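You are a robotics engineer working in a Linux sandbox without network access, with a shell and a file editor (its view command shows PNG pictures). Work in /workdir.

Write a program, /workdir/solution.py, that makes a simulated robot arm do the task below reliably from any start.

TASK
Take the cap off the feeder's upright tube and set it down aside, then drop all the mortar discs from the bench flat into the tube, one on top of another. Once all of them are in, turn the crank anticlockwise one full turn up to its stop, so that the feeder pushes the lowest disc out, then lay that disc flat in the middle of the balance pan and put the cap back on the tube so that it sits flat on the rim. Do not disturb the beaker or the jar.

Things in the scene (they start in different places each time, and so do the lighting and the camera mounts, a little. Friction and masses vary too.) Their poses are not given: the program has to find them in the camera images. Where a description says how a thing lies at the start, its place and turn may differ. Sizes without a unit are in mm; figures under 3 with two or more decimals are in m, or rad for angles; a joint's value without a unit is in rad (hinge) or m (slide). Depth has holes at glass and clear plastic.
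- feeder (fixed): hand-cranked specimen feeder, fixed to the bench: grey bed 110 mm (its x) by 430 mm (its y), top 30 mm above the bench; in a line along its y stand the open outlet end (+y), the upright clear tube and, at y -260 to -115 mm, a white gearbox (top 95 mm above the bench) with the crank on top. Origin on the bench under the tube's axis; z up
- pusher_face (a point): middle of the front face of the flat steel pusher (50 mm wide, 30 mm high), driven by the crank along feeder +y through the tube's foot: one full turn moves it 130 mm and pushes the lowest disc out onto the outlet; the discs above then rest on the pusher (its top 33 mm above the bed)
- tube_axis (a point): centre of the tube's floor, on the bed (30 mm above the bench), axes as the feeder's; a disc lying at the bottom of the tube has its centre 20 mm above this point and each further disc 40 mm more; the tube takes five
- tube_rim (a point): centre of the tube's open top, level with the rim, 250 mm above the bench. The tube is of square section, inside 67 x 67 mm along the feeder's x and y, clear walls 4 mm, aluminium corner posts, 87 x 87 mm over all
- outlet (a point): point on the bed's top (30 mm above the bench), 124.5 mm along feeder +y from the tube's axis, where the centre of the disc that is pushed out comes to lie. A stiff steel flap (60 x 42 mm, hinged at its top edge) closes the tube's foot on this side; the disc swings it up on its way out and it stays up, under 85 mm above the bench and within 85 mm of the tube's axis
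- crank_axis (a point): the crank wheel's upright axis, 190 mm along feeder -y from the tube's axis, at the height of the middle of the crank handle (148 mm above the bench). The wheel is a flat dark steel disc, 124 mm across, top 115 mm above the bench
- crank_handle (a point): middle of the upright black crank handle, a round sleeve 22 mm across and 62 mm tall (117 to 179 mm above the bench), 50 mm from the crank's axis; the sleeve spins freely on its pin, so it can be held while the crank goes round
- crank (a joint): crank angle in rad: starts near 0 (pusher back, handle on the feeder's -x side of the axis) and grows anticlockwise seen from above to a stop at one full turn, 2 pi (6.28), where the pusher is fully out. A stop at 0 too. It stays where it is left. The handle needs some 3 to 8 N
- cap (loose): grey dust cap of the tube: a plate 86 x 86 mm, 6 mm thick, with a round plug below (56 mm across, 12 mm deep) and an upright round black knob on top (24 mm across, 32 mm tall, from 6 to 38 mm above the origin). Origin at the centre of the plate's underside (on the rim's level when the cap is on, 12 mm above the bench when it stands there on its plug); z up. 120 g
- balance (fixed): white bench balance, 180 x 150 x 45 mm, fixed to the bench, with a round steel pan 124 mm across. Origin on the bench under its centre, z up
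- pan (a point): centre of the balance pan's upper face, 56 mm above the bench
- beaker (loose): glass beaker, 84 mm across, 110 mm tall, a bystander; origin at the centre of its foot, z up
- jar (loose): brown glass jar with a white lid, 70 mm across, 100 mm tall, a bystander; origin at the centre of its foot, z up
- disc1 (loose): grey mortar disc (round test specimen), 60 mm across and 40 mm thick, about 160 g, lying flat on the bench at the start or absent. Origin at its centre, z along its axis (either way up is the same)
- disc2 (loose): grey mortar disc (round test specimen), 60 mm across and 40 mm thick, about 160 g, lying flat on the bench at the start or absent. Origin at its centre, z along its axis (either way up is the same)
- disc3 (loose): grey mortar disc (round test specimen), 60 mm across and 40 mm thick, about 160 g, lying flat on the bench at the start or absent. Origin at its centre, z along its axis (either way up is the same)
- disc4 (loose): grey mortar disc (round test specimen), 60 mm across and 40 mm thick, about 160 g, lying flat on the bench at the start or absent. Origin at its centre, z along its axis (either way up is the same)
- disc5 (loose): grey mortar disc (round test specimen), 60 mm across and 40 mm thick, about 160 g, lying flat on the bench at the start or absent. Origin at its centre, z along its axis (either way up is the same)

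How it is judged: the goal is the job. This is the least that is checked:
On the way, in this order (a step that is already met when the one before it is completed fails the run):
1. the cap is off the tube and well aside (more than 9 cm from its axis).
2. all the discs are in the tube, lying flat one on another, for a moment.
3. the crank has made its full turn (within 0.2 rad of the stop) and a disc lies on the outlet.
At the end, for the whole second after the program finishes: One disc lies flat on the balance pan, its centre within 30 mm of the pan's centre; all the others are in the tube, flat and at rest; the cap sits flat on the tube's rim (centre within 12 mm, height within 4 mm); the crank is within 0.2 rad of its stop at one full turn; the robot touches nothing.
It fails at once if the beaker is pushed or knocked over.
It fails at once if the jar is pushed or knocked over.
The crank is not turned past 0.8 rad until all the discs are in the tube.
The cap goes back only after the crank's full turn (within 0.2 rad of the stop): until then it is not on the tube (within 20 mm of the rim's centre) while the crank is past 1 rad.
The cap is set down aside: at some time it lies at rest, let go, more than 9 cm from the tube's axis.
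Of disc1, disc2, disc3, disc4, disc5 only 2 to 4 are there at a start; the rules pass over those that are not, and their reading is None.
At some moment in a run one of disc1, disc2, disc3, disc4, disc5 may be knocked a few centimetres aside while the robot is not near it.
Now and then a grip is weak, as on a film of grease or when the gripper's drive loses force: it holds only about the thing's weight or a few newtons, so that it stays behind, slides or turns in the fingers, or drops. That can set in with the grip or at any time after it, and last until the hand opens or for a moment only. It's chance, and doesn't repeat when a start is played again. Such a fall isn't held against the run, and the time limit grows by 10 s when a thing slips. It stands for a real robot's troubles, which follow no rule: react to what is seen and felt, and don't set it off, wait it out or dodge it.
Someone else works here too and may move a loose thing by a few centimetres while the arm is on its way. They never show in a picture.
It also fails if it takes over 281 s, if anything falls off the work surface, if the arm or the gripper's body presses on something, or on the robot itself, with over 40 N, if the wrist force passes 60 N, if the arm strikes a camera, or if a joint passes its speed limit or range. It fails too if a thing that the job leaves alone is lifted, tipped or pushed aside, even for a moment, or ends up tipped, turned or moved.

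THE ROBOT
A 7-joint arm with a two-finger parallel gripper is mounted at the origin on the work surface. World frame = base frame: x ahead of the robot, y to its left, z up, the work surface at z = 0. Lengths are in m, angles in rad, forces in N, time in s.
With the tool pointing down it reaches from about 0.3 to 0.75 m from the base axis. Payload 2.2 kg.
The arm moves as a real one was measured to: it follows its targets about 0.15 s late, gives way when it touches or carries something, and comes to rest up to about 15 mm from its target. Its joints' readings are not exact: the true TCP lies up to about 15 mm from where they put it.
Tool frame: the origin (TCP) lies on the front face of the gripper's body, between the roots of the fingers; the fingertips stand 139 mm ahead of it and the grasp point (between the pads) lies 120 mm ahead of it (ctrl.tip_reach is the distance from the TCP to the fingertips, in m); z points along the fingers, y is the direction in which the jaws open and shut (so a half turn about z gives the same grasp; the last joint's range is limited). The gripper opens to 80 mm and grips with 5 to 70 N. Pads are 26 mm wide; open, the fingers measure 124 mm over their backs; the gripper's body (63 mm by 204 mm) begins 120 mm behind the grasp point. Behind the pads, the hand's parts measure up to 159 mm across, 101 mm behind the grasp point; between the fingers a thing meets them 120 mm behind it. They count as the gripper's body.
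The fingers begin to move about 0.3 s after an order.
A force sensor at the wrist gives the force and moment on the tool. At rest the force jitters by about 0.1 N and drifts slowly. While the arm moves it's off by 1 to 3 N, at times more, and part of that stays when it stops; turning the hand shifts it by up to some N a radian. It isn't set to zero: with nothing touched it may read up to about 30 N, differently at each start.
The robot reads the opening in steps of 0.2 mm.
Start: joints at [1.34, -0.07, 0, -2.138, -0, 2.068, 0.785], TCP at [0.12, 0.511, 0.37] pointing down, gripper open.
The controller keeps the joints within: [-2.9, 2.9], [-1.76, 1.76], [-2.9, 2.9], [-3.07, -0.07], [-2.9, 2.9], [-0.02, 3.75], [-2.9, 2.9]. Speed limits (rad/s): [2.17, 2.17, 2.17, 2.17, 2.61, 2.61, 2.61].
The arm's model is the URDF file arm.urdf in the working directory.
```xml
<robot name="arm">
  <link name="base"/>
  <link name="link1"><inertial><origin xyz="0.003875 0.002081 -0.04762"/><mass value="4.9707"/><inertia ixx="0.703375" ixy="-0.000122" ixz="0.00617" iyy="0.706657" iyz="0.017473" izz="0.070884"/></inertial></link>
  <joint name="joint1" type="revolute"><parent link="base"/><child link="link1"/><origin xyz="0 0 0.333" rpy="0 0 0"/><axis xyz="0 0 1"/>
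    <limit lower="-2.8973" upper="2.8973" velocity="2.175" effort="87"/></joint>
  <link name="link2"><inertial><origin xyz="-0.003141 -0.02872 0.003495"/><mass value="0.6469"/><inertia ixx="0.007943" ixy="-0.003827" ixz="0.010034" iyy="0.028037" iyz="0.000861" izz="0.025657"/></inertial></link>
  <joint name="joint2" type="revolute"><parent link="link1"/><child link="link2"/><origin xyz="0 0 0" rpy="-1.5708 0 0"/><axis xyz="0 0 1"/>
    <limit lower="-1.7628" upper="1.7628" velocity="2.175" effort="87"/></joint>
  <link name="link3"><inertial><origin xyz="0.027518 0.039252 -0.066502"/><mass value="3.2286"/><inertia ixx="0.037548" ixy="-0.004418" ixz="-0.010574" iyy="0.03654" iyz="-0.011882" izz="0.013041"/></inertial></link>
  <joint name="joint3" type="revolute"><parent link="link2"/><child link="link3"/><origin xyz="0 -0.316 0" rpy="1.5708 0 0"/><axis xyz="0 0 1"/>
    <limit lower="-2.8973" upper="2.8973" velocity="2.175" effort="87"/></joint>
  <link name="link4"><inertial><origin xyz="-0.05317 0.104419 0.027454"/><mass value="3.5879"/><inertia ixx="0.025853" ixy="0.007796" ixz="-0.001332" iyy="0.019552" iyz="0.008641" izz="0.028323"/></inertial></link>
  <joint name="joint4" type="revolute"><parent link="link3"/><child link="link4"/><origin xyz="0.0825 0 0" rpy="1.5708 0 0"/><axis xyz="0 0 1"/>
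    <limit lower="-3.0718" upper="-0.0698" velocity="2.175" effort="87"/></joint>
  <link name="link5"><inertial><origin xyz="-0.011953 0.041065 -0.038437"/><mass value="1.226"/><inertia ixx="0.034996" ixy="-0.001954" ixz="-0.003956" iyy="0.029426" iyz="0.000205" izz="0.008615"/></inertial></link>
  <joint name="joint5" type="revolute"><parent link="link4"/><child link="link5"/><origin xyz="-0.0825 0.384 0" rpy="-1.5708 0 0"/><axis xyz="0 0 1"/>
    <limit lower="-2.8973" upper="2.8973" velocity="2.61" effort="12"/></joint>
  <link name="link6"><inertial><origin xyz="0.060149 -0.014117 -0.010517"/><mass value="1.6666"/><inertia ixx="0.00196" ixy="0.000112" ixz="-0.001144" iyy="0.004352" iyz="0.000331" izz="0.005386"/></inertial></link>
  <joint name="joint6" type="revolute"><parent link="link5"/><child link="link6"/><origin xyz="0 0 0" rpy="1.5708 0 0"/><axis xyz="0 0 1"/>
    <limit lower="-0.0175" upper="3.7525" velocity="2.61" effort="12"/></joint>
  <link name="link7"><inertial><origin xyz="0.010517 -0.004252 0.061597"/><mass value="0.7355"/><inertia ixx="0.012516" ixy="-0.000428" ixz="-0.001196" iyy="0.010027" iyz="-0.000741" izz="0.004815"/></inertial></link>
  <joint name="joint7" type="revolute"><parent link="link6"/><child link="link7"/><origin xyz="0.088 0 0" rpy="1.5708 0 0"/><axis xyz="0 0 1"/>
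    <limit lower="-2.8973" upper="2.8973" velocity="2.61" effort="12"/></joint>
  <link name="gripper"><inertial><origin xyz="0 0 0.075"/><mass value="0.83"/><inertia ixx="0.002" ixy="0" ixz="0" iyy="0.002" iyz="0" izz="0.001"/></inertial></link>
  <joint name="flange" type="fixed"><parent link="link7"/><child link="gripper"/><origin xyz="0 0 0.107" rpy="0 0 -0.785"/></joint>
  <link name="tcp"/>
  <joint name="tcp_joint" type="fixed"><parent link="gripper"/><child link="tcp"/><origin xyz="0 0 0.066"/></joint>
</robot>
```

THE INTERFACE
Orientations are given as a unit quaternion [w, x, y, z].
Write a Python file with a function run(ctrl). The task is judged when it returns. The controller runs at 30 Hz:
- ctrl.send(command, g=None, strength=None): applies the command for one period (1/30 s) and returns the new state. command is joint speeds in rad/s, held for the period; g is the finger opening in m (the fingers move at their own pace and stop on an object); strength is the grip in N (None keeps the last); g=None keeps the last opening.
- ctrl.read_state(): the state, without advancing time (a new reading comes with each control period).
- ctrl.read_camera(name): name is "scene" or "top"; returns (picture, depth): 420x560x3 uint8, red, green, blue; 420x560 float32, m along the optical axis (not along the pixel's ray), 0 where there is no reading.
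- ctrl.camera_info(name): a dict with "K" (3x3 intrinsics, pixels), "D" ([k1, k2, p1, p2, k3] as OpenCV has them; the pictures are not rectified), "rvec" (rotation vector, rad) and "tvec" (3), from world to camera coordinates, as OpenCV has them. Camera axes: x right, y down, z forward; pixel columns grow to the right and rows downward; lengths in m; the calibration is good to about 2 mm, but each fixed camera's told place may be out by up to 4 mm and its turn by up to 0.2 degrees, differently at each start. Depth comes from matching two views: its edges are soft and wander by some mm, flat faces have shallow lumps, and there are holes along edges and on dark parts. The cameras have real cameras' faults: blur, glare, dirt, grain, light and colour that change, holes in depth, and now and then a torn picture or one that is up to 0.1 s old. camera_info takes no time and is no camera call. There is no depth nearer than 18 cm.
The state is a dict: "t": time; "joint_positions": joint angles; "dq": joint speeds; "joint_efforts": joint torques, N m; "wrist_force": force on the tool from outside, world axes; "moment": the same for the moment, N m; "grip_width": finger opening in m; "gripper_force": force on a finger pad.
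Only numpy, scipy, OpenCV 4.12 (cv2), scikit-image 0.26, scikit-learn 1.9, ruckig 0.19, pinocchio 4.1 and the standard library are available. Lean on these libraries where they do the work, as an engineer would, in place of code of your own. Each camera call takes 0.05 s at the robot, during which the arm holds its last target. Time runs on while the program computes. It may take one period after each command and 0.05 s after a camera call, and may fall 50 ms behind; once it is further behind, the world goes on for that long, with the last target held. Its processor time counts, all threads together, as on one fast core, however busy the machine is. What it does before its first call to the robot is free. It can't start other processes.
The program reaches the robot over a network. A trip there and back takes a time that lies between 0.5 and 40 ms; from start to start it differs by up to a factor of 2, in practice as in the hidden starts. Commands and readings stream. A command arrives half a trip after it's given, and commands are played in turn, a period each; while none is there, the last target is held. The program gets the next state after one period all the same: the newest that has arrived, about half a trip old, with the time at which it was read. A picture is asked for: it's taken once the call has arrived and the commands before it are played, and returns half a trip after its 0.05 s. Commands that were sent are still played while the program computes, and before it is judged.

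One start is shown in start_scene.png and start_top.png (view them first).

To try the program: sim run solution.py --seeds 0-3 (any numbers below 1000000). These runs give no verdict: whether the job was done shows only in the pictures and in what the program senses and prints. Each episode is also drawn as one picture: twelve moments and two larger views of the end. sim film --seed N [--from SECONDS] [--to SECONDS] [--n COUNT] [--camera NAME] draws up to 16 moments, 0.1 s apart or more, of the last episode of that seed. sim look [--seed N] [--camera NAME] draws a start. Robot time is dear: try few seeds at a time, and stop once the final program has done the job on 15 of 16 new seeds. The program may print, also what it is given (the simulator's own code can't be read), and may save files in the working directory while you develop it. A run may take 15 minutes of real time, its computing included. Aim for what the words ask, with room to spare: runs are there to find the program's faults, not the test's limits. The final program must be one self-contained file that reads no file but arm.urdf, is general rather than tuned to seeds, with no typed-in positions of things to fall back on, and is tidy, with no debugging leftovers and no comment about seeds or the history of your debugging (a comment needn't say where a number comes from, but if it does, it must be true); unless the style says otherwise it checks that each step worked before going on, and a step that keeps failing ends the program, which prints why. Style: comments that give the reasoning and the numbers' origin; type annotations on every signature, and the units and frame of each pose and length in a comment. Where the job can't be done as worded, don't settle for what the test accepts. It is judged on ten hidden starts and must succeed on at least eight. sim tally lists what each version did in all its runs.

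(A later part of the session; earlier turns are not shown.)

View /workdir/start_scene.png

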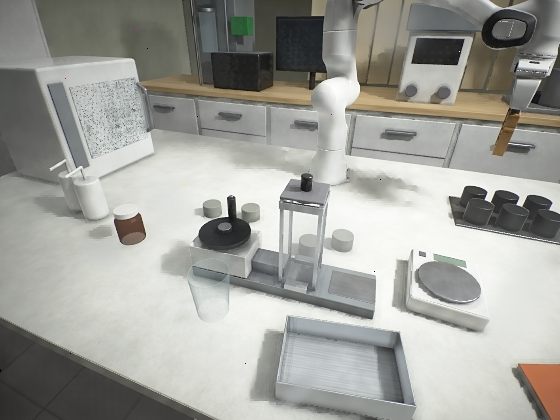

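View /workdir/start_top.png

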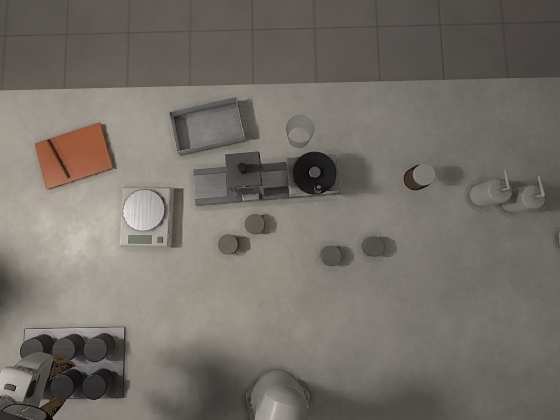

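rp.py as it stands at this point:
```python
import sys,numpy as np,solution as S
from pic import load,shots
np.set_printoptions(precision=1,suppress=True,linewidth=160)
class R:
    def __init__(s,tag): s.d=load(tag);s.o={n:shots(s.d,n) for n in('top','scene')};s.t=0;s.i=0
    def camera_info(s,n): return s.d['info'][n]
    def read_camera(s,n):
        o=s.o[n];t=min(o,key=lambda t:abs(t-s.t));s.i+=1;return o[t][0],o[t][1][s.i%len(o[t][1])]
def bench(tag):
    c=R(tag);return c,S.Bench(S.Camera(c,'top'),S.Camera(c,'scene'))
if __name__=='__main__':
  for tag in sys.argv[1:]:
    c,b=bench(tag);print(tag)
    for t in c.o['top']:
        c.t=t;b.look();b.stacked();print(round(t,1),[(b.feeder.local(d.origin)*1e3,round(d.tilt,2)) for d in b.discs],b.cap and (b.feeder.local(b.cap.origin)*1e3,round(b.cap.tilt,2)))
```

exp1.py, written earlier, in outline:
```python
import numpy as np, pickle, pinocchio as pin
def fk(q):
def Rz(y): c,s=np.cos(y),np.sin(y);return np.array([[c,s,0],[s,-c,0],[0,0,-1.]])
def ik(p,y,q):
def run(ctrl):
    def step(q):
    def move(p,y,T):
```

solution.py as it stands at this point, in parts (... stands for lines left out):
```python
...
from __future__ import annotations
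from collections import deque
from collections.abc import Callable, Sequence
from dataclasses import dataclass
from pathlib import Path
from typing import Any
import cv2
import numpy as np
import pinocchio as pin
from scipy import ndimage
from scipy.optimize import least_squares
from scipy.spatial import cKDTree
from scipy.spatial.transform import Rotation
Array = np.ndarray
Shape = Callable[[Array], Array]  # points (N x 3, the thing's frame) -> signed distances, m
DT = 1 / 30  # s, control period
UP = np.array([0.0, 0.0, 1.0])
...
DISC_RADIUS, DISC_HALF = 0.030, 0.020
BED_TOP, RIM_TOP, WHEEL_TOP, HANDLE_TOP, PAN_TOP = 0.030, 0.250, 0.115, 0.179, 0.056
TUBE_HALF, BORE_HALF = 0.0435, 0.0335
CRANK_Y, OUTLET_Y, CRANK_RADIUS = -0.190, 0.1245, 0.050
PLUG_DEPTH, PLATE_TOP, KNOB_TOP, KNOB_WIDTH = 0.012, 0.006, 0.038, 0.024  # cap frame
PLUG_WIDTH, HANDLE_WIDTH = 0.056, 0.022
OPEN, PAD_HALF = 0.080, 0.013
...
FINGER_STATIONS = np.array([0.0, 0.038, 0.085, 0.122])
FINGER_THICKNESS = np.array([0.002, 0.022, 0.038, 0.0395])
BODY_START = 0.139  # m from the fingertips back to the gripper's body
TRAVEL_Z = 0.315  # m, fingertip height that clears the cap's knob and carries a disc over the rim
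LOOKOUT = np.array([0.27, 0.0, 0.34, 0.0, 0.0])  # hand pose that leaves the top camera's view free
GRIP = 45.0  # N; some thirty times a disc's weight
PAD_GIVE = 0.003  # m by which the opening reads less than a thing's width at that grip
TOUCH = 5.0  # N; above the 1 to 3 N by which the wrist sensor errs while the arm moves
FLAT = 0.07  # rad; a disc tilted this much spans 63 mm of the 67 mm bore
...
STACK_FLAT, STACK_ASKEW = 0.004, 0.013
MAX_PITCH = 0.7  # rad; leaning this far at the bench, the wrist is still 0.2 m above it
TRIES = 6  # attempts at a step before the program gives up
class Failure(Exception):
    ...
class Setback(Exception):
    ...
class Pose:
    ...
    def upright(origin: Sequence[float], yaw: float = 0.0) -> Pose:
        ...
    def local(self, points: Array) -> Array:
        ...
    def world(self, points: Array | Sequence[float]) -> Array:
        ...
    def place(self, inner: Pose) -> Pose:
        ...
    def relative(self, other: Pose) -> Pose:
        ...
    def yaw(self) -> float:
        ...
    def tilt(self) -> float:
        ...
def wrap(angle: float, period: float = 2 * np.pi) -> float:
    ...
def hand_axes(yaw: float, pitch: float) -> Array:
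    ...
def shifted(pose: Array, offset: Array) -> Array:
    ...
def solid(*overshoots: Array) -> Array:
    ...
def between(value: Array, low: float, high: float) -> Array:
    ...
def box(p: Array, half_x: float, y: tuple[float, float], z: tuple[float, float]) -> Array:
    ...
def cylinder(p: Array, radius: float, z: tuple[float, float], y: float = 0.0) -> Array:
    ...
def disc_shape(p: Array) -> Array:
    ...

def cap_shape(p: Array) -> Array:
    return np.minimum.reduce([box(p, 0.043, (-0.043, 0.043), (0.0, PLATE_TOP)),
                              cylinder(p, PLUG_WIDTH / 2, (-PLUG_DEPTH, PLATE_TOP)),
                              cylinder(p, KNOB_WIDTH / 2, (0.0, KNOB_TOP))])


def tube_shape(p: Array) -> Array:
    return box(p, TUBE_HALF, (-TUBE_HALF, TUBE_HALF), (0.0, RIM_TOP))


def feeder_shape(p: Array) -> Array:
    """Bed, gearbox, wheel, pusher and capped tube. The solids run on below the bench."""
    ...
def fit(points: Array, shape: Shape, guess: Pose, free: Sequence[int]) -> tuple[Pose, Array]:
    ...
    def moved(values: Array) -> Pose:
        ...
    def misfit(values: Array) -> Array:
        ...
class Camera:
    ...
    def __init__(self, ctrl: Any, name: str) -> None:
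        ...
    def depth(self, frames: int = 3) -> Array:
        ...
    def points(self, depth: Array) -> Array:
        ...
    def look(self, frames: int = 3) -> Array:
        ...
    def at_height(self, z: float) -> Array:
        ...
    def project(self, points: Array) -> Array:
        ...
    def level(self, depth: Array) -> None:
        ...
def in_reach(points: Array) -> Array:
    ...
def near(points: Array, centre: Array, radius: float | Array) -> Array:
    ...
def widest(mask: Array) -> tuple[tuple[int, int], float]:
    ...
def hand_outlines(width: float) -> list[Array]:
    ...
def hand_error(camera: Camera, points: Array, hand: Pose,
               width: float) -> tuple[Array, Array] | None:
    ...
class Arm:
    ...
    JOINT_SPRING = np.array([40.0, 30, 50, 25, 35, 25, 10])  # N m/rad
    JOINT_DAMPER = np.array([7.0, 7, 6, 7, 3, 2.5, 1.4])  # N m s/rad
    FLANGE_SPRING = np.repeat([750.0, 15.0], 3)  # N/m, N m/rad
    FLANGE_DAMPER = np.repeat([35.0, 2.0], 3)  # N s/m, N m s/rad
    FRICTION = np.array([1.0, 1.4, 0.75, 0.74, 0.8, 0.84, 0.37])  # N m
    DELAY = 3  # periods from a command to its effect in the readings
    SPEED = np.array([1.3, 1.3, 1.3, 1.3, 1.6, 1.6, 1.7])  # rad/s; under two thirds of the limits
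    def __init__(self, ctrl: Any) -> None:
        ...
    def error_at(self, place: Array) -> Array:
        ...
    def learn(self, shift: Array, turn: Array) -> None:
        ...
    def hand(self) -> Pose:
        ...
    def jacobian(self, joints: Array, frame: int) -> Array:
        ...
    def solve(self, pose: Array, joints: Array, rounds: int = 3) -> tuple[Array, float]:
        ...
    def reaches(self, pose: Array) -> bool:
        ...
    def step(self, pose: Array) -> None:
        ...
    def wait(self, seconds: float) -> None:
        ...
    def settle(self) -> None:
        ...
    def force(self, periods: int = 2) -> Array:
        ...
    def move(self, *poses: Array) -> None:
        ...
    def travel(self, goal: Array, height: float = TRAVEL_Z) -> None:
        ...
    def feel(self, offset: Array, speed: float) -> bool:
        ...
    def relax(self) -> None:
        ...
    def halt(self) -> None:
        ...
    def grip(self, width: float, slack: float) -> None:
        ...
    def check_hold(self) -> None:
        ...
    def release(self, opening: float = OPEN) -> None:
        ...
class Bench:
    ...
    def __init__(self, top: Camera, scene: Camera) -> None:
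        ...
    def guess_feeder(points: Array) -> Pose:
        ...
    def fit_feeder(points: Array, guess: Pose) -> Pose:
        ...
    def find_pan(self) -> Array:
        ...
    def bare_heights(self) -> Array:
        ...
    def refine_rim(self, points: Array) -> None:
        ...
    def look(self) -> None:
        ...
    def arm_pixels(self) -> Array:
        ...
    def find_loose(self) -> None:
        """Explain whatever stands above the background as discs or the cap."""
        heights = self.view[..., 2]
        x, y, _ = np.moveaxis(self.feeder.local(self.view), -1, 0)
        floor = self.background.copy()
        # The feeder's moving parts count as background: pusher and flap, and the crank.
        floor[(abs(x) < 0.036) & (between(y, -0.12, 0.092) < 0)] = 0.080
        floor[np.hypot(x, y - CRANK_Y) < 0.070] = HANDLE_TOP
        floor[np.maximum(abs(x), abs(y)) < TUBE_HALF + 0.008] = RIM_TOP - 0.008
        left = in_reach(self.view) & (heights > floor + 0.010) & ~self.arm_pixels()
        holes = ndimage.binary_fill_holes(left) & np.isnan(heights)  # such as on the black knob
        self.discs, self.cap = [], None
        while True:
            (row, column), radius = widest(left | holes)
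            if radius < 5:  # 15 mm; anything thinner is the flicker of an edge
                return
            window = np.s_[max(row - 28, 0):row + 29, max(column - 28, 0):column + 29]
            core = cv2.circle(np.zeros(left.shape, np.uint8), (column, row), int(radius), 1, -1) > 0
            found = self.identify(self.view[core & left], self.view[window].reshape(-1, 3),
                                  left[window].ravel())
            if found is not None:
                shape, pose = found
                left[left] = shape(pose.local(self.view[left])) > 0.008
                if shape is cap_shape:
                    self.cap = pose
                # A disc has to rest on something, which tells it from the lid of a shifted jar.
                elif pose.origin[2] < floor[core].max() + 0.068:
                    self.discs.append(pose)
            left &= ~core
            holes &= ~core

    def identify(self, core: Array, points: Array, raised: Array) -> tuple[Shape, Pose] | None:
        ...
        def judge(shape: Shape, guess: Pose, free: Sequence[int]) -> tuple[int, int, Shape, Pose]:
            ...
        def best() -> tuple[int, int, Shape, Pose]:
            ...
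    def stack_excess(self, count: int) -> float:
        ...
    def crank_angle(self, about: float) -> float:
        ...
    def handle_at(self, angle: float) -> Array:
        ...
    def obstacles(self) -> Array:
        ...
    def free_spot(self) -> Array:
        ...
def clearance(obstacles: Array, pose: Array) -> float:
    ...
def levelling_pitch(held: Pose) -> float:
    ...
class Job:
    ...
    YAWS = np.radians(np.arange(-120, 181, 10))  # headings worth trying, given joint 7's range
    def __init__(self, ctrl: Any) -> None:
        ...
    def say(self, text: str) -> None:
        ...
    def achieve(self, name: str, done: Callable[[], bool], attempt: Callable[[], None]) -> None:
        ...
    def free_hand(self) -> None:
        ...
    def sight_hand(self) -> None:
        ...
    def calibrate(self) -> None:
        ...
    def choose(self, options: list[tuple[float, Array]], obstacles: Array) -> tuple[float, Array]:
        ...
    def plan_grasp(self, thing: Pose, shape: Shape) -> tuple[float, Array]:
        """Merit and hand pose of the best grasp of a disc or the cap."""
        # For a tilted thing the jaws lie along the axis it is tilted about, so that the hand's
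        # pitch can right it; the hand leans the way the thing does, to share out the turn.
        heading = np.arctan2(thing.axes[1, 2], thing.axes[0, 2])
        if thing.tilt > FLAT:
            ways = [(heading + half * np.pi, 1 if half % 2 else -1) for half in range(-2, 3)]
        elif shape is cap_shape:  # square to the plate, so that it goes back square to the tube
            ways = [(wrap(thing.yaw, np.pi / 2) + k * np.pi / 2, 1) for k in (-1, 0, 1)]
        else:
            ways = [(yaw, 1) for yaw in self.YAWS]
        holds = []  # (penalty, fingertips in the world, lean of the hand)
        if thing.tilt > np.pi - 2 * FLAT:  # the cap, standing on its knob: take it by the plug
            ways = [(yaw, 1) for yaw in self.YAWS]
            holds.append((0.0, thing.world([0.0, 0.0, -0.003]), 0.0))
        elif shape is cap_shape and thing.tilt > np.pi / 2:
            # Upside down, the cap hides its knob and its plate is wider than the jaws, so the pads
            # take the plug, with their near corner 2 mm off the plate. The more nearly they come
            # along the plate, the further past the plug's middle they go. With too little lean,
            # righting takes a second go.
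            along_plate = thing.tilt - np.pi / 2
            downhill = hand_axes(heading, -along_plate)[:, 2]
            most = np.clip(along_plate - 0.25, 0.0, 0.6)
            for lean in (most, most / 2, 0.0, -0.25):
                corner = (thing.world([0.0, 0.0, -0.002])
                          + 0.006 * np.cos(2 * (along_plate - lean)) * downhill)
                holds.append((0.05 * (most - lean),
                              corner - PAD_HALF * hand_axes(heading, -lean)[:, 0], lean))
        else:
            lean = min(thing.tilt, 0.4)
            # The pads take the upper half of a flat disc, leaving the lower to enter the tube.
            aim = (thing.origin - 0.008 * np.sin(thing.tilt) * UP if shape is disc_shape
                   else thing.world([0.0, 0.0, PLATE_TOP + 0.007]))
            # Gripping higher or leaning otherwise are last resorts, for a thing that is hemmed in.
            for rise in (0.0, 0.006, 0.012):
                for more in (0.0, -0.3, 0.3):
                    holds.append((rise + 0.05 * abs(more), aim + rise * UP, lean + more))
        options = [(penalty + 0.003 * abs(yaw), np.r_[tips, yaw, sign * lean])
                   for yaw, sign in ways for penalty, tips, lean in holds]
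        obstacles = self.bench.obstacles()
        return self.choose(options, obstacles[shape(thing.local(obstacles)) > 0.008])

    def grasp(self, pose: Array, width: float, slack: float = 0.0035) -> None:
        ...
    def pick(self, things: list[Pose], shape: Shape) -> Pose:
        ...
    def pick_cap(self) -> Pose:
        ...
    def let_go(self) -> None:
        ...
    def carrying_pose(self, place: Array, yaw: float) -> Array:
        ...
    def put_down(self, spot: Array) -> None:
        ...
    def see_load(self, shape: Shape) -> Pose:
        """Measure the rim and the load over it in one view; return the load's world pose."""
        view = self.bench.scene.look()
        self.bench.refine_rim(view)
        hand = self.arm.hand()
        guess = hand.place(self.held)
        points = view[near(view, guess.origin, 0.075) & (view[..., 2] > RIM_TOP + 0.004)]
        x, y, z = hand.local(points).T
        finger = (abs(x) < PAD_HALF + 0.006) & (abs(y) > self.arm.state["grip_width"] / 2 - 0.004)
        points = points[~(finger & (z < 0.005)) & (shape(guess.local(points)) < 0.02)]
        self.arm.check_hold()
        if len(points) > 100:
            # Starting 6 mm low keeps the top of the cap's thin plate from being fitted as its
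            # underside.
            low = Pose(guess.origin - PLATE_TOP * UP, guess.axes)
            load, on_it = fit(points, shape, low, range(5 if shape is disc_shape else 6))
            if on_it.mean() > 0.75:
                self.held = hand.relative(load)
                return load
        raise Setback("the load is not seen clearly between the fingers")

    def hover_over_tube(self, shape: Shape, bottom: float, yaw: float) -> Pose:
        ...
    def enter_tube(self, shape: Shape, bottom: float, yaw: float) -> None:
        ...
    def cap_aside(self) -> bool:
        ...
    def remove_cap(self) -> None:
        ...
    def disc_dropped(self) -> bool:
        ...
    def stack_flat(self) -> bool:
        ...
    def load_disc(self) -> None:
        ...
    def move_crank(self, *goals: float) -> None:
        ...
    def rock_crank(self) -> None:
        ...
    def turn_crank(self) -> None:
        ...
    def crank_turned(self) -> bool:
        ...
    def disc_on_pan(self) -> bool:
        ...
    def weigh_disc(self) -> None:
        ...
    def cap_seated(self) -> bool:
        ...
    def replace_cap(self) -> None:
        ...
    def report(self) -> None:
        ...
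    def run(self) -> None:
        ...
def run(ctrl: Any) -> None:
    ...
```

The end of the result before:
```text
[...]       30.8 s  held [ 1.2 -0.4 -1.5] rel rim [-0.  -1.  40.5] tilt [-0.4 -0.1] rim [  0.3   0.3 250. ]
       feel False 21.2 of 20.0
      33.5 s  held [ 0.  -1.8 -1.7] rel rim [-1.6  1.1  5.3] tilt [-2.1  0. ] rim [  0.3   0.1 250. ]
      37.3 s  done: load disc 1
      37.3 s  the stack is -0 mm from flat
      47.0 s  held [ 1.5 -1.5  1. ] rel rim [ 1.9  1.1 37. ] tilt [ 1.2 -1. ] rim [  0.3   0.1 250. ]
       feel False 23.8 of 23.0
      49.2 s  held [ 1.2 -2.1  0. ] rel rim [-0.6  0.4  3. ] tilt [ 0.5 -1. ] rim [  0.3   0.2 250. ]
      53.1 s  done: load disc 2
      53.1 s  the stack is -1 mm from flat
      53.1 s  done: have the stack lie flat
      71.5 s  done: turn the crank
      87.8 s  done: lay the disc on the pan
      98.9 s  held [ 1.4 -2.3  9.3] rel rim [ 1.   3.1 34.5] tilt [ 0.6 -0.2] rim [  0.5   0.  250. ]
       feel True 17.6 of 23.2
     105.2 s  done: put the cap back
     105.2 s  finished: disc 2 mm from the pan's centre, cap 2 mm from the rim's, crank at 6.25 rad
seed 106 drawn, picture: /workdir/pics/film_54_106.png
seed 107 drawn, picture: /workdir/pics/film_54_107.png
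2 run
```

```bash
cd /workdir; python3 - <<'E'
s=open('solution.py').read()
def rep(a,b):
    global s
    assert s.count(a)==1,(s.count(a),a)
    s=s.replace(a,b)
i=s.index("            # Starting 6 mm low");j=s.index("            if on_it.mean() > 0.75")
s=s[:i]+'''            if shape is cap_shape:
                guess = fit(points, cap_from_above, guess, range(3))[0]
            load, on_it = fit(points, shape, guess, range(5 if shape is disc_shape else 6))
'''+s[j:]
rep('''def tube_shape(''','''def cap_from_above(p: Array) -> Array:
    """The cap with a deep plate: a first fit to this cannot mistake its top for its underside."""
    return np.minimum(cap_shape(p), box(p, 0.043, (-0.043, 0.043), (-0.04, PLATE_TOP)))


def tube_shape(''')
open('solution.py','w').write(s)
E
cat > cf.py <<'E'
import numpy as np,solution as S,pinocchio as pin
from rp import bench
from exp1 import fk
rng=np.random.default_rng(0)
for tag in ('123618','124412','124287','124549','124766','124174'):
    c,b=bench(tag);L=c.d['log'];T=np.array([l[2]['t'] for l in L])
    for t in c.o['scene']:
        st=L[min(np.searchsorted(T,t),len(L)-1)][2];p,R=fk(st['joint_positions'])
        if not(.015<st['grip_width']<.025 and p[2]>.27):continue
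        c.t=t;hand=S.Pose(p+[-.003,.007,-.005],R)
        class A: state=st;check_hold=lambda s:0
        A.hand=lambda s:hand
        j=S.Job.__new__(S.Job);j.arm=A();j.bench=b;out=[]
        for k in range(12):
            j.held=S.Pose(np.array([0,0,.011])+rng.uniform(-1,1,3)*[.006,.003,.008],pin.exp3(rng.normal(size=3)*[.01,.03,.03])@np.diag([1.,-1,-1]))
            try: l=j.see_load(S.cap_shape);out.append(np.r_[(l.origin-b.rim)*1e3,np.degrees(l.axes[:2,2])])
            except S.Setback: print('fail')
        print(tag,round(t),np.median(out,0),np.ptp(out,axis=0))
E
export OMP_NUM_THREADS=1 OPENBLAS_NUM_THREADS=1; python3 cf.py
```

```text
123618 132 [ 2.3  1.4 33.3  0.5 -0.8] [0.  1.2 0.  0.  0. ]
123618 133 [-0.6 -2.  31.4  3.8 -0.7] [0.  0.6 0.  0.  0. ]
123618 134 [-0.1 -1.  32.1  0.2 -0.8] [0.1 1.2 0.  0.1 0. ]
123618 154 [ 0.7 -0.1 33.6  1.1 -0.1] [0. 0. 0. 0. 0.]
123618 155 [-0.9 -2.6 28.7  4.2 -0.1] [0. 0. 0. 0. 0.]
123618 157 [ 0.2 -0.2 31.7  0.2 -0. ] [0.  0.1 0.  0.  0. ]
123618 176 [ 1.9  3.1 33.7  0.3 -0.6] [0.  0.5 0.  0.  0. ]
124412 99 [ 0.9  3.6 34.5  0.5 -0.3] [0.  0.7 0.  0.  0. ]
124549 115 [-2.1  3.3 32.7  0.2 -0.1] [0.  0.3 0.  0.  0. ]
124766 109 [ 0.3  2.3 32.4 -0.1 -0.6] [0.  0.3 0.  0.  0. ]
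124174 98 [ 1.4  0.4 31.9  1.1 -0.3] [0. 0. 0. 0. 0.]
```

```bash
cd /workdir; awk 'length>100{print FILENAME": "FNR}' solution.py; grep -n -i -E 'dbg|seed' solution.py; md5sum solution.py; sim run solution.py --seeds 200-207 | grep -v -E 'done: |drawn|printed'
```

```text
8fdeddb9b71bd016dfb9390d0776e8fb  solution.py
seed 200: ran (147.22 s, 2.13 s of it while the program computed)
  peaks (forces smoothed over 0.04 s; joint_speed as a share of its limit): {'wrist_N': 13.59, 'joint_speed': 0.64}
       0.1 s  found the feeder, the pan and 4 discs
      35.5 s  the stack is -1 mm from flat
      42.8 s  load disc 2: it slipped out of the fingers
      63.5 s  the stack is -0 mm from flat
      79.6 s  the stack is +0 mm from flat
      95.7 s  the stack is +0 mm from flat
     145.6 s  finished: disc 5 mm from the pan's centre, cap 1 mm from the rim's, crank at 6.27 rad
seed 201: ran (134.24 s, 2.02 s of it while the program computed)
  peaks (forces smoothed over 0.04 s; joint_speed as a share of its limit): {'wrist_N': 14.02, 'joint_speed': 0.65}; upsets: ['disc3 knocked at 10.8 s']
       0.1 s  found the feeder, the pan and 4 discs
      34.9 s  the stack is +2 mm from flat
      51.0 s  the stack is +1 mm from flat
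      67.0 s  the stack is +1 mm from flat
      83.3 s  the stack is +1 mm from flat
     132.6 s  finished: disc 3 mm from the pan's centre, cap 2 mm from the rim's, crank at 6.26 rad
seed 202: ran (112.53 s, 1.07 s of it while the program computed)
  peaks (forces smoothed over 0.04 s; joint_speed as a share of its limit): {'wrist_N': 12.19, 'joint_speed': 0.64}; upsets: ['disc4 knocked at 34.8 s']
       0.0 s  found the feeder, the pan and 2 discs
      38.5 s  the stack is +0 mm from flat
      55.9 s  the stack is +1 mm from flat
     110.9 s  finished: disc 5 mm from the pan's centre, cap 1 mm from the rim's, crank at 6.29 rad
seed 203: ran (120.72 s, 1.39 s of it while the program computed)
  peaks (forces smoothed over 0.04 s; joint_speed as a share of its limit): {'wrist_N': 13.78, 'joint_speed': 0.62}; upsets: ['disc4 knocked at 17.6 s', 'disc2 was moved 23 mm at 21.9 s']
       0.1 s  found the feeder, the pan and 3 discs
      36.2 s  the stack is +10 mm from flat
      52.0 s  the stack is +0 mm from flat
      67.8 s  the stack is +0 mm from flat
     119.1 s  finished: disc 5 mm from the pan's centre, cap 2 mm from the rim's, crank at 6.30 rad
seed 204: ran (108.77 s, 0.92 s of it while the program computed)
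  peaks (forces smoothed over 0.04 s; joint_speed as a share of its limit): {'wrist_N': 12.97, 'joint_speed': 0.63}; upsets: ['disc1 knocked at 34.8 s']
       0.0 s  found the feeder, the pan and 2 discs
      37.8 s  the stack is +1 mm from flat
      54.2 s  the stack is +0 mm from flat
     107.2 s  finished: disc 4 mm from the pan's centre, cap 3 mm from the rim's, crank at 6.27 rad
seed 205: ran (143.49 s, 1.81 s of it while the program computed)
  peaks (forces smoothed over 0.04 s; joint_speed as a share of its limit): {'wrist_N': 13.56, 'joint_speed': 0.62}; upsets: ['disc1 was moved 21 mm at 13.3 s', 'disc1 knocked at 18.8 s']
       0.0 s  found the feeder, the pan and 4 discs
      37.8 s  the stack is -2 mm from flat
      54.2 s  the stack is -1 mm from flat
      72.3 s  the stack is -1 mm from flat
      87.5 s  the stack is -1 mm from flat
     141.8 s  finished: disc 3 mm from the pan's centre, cap 2 mm from the rim's, crank at 6.29 rad
seed 206: ran (106.92 s, 1.12 s of it while the program computed)
  peaks (forces smoothed over 0.04 s; joint_speed as a share of its limit): {'wrist_N': 13.79, 'joint_speed': 0.65}; upsets: ['disc3 was moved 22 mm at 14.2 s', 'disc4 knocked at 59.9 s']
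       0.0 s  found the feeder, the pan and 2 discs
      36.4 s  the stack is +6 mm from flat
      51.7 s  the stack is -0 mm from flat
     105.3 s  finished: disc 5 mm from the pan's centre, cap 2 mm from the rim's, crank at 6.26 rad
seed 207: ran (156.68 s, 1.74 s of it while the program computed)
  peaks (forces smoothed over 0.04 s; joint_speed as a share of its limit): {'wrist_N': 13.22, 'joint_speed': 0.62}; upsets: ['disc1 was moved 16 mm at 12.4 s', 'disc4 knocked at 52.1 s']
       0.0 s  found the feeder, the pan and 4 discs
      37.9 s  the stack is +9 mm from flat
      54.9 s  the stack is +1 mm from flat
      71.5 s  the stack is +0 mm from flat
      87.5 s  the stack is +1 mm from flat
     113.6 s  lay the disc on the pan: it slipped out of the fingers
     155.0 s  finished: disc 3 mm from the pan's centre, cap 1 mm from the rim's, crank at 6.29 rad
8 run
```

```bash
cd /workdir; sim run solution.py --seeds 208-215 | grep -v -E 'done: |drawn|printed'; python3 -c "
import cv2,numpy as np,glob
t=[]
for s in range(200,216):
    im=cv2.imread(sorted(glob.glob(f'pics/film_*_{s}.png'))[-1])[675+130:675+370,600+170:600+560].copy()
    cv2.putText(im,str(s),(5,20),0,.7,(0,255,255),2);t.append(cv2.resize(im,None,fx=1.25,fy=1.25))
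cv2.imwrite('m.png',np.vstack([np.hstack(t[i:i+4]) for i in range(0,16,4)]))"
```

View /workdir/m.png

```text
seed 208: ran (119.43 s, 1.27 s of it while the program computed)
  peaks (forces smoothed over 0.04 s; joint_speed as a share of its limit): {'wrist_N': 13.98, 'joint_speed': 0.65}; upsets: ['disc1 knocked at 35.2 s']
       0.0 s  found the feeder, the pan and 2 discs
      38.2 s  the stack is -2 mm from flat
      44.3 s  load disc 2: it slipped out of the fingers
      63.9 s  the stack is -1 mm from flat
     117.8 s  finished: disc 7 mm from the pan's centre, cap 2 mm from the rim's, crank at 6.29 rad
seed 209: ran (125.33 s, 1.43 s of it while the program computed)
  peaks (forces smoothed over 0.04 s; joint_speed as a share of its limit): {'wrist_N': 12.54, 'joint_speed': 0.65}
       0.0 s  found the feeder, the pan and 3 discs
      39.0 s  the stack is +9 mm from flat
      55.2 s  the stack is +1 mm from flat
      71.0 s  the stack is -0 mm from flat
     123.7 s  finished: disc 2 mm from the pan's centre, cap 2 mm from the rim's, crank at 6.29 rad
seed 210: ran (145.74 s, 1.85 s of it while the program computed)
  peaks (forces smoothed over 0.04 s; joint_speed as a share of its limit): {'wrist_N': 11.52, 'joint_speed': 0.65}; upsets: ['disc2 was moved 23 mm at 13.8 s', 'disc3 knocked at 46.7 s']
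       0.1 s  found the feeder, the pan and 4 discs
      39.4 s  the stack is -2 mm from flat
      56.2 s  the stack is -0 mm from flat
      72.0 s  the stack is -0 mm from flat
      89.8 s  the stack is -0 mm from flat
     144.1 s  finished: disc 2 mm from the pan's centre, cap 1 mm from the rim's, crank at 6.25 rad
seed 211: ran (114.32 s, 1.31 s of it while the program computed)
  peaks (forces smoothed over 0.04 s; joint_speed as a share of its limit): {'wrist_N': 12.62, 'joint_speed': 0.66}; upsets: ['disc4 was moved 22 mm at 22.3 s', 'disc5 knocked at 28.1 s']
       0.0 s  found the feeder, the pan and 2 discs
      26.7 s  load disc 1: the fingers closed to 51 mm on a thing 60 mm wide
      46.2 s  the stack is +0 mm from flat
      61.2 s  the stack is +0 mm from flat
     112.7 s  finished: disc 3 mm from the pan's centre, cap 3 mm from the rim's, crank at 6.27 rad
seed 212: ran (108.59 s, 1.17 s of it while the program computed)
  peaks (forces smoothed over 0.04 s; joint_speed as a share of its limit): {'wrist_N': 13.49, 'joint_speed': 0.57}
       0.0 s  found the feeder, the pan and 2 discs
      37.0 s  the stack is -3 mm from flat
      53.2 s  the stack is -2 mm from flat
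     107.0 s  finished: disc 1 mm from the pan's centre, cap 1 mm from the rim's, crank at 6.29 rad
seed 213: ran (140.31 s, 1.54 s of it while the program computed)
  peaks (forces smoothed over 0.04 s; joint_speed as a share of its limit): {'wrist_N': 13.26, 'joint_speed': 0.64}
       0.0 s  found the feeder, the pan and 4 discs
      38.1 s  the stack is +0 mm from flat
      54.6 s  the stack is -0 mm from flat
      69.9 s  the stack is +0 mm from flat
      85.6 s  the stack is +1 mm from flat
     138.7 s  finished: disc 6 mm from the pan's centre, cap 3 mm from the rim's, crank at 6.29 rad
seed 214: ran (147.35 s, 1.94 s of it while the program computed)
  peaks (forces smoothed over 0.04 s; joint_speed as a share of its limit): {'wrist_N': 12.62, 'joint_speed': 0.62}; upsets: ['disc4 knocked at 21.9 s', 'disc1 was moved 24 mm at 22.3 s']
       0.0 s  found the feeder, the pan and 4 discs
      25.3 s  load disc 1: the fingers met something on the way down
      44.6 s  the stack is +0 mm from flat
      61.1 s  the stack is +1 mm from flat
      77.2 s  the stack is +1 mm from flat
      93.4 s  the stack is +0 mm from flat
     145.7 s  finished: disc 3 mm from the pan's centre, cap 1 mm from the rim's, crank at 6.26 rad
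seed 215: ran (142.1 s, 1.84 s of it while the program computed)
  peaks (forces smoothed over 0.04 s; joint_speed as a share of its limit): {'wrist_N': 12.41, 'joint_speed': 0.61}; upsets: ['disc1 was moved 25 mm at 12.4 s', 'disc1 knocked at 55.4 s']
       0.0 s  found the feeder, the pan and 4 discs
      38.4 s  the stack is -0 mm from flat
      54.4 s  the stack is -1 mm from flat
      70.7 s  the stack is -0 mm from flat
      86.7 s  the stack is -1 mm from flat
     140.4 s  finished: disc 2 mm from the pan's centre, cap 1 mm from the rim's, crank at 6.24 rad
8 run
```

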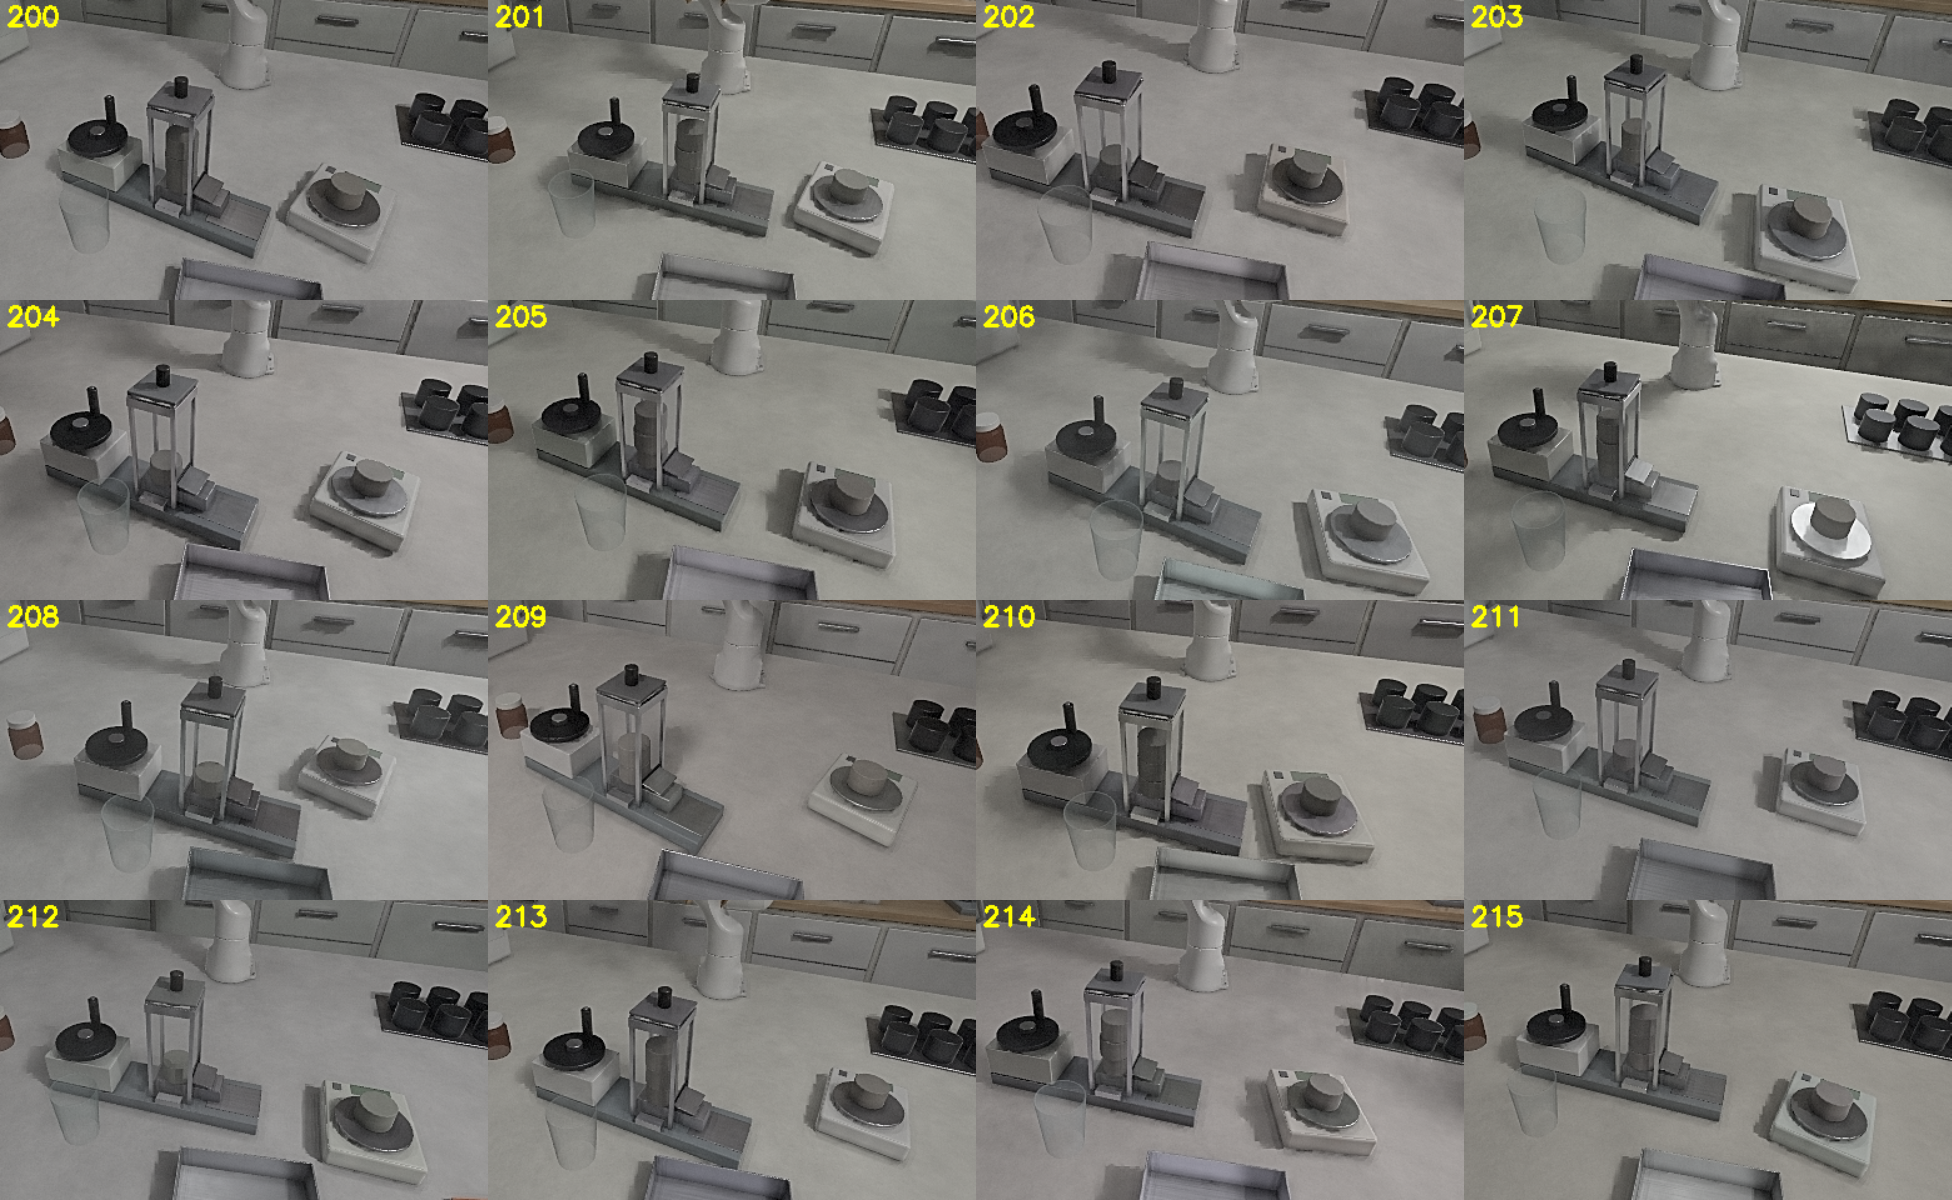

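```bash
cd /workdir; python3 -c "
import cv2,numpy as np,glob
t=[]
for s in range(200,216):
    im=cv2.imread(sorted(glob.glob(f'pics/film_*_{s}.png'))[-1])[675+120:675+390,80:520].copy()
    cv2.putText(im,str(s),(5,20),0,.7,(0,255,255),2);t.append(im)
cv2.imwrite('m.png',np.vstack([np.hstack(t[i:i+4]) for i in range(0,16,4)]))"; md5sum solution.py; sim tally solution.py | tail -30
```

View /workdir/m.png

```text
8fdeddb9b71bd016dfb9390d0776e8fb  solution.py
versions 1-5: 14 runs
version 6, dev.py: 4 runs, on seeds 10-13; peak wrist force 36 N, highest fall 180 mm, largest shift of a thing to be left alone 0 mm
version 7, dev.py: 4 runs, on seeds 11-14; peak wrist force 15 N, highest fall 182 mm, largest shift of a thing to be left alone 0 mm
version 8, devf.py: 4 runs, on seeds 20-23; peak wrist force 30 N, highest fall 217 mm, largest shift of a thing to be left alone 0 mm
version 9, devf.py: 4 runs, on seeds 21-24; peak wrist force 11 N, highest fall 196 mm, largest shift of a thing to be left alone 0 mm
version 10, devf.py: 3 runs, on seeds 22-24; peak wrist force 11 N, highest fall 185 mm, largest shift of a thing to be left alone 0 mm
version 11, devf.py: 3 runs, on seeds 22-24; peak wrist force 13 N, highest fall 190 mm, largest shift of a thing to be left alone 0 mm
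version 12, devf.py: 3 runs, on seeds 23-25; peak wrist force 16 N, highest fall 171 mm, largest shift of a thing to be left alone 0 mm
version 13, solution.py: 8 runs, on seeds 100-107; peak wrist force 13 N, highest fall 180 mm, largest shift of a thing to be left alone 0 mm
version 14, dev.py: 3 runs, on seeds 102,106-107; peak wrist force 13 N, highest fall 168 mm, largest shift of a thing to be left alone 0 mm
version 15, devf.py: 2 runs, on seeds 102,106; peak wrist force 9 N, highest fall 172 mm, largest shift of a thing to be left alone 0 mm
version 16, dev.py: 2 runs, on seeds 106-107; peak wrist force 13 N, highest fall 180 mm, largest shift of a thing to be left alone 0 mm
version 17, solution.py as it stands: 16 runs, on seeds 200-215; peak wrist force 14 N, highest fall 181 mm, largest shift of a thing to be left alone 0 mm
```

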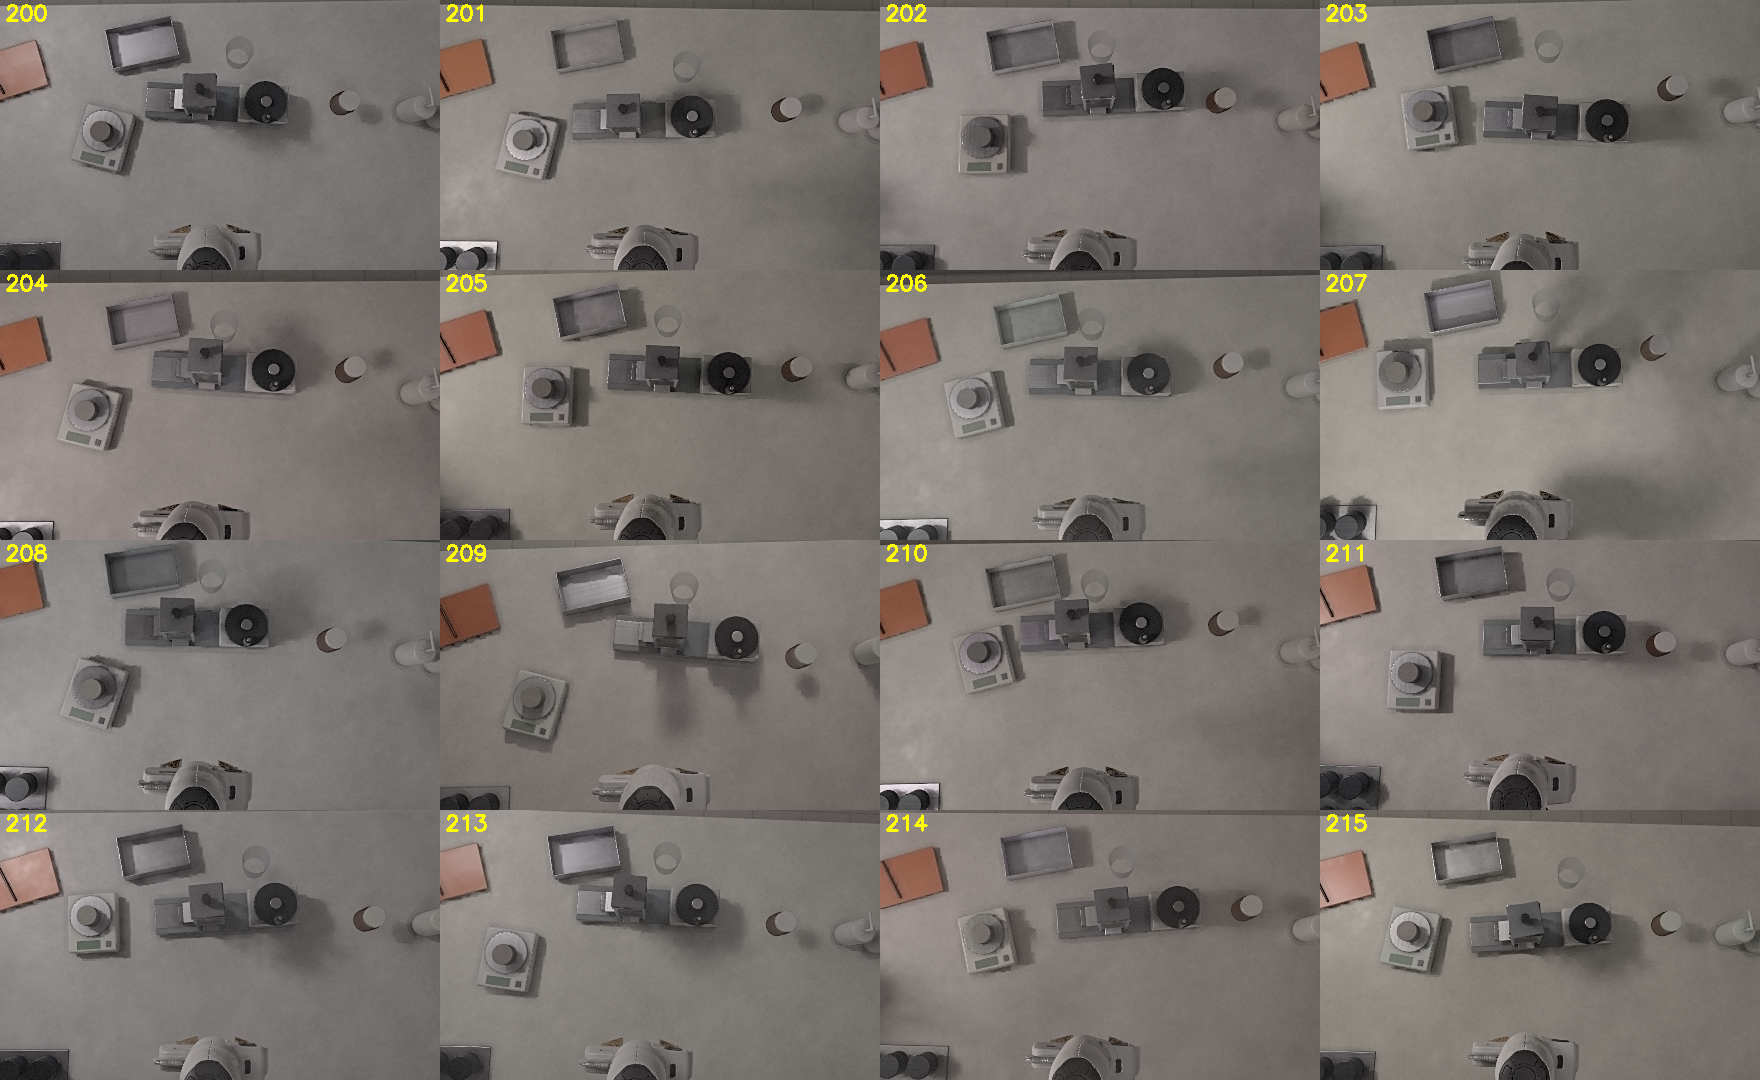

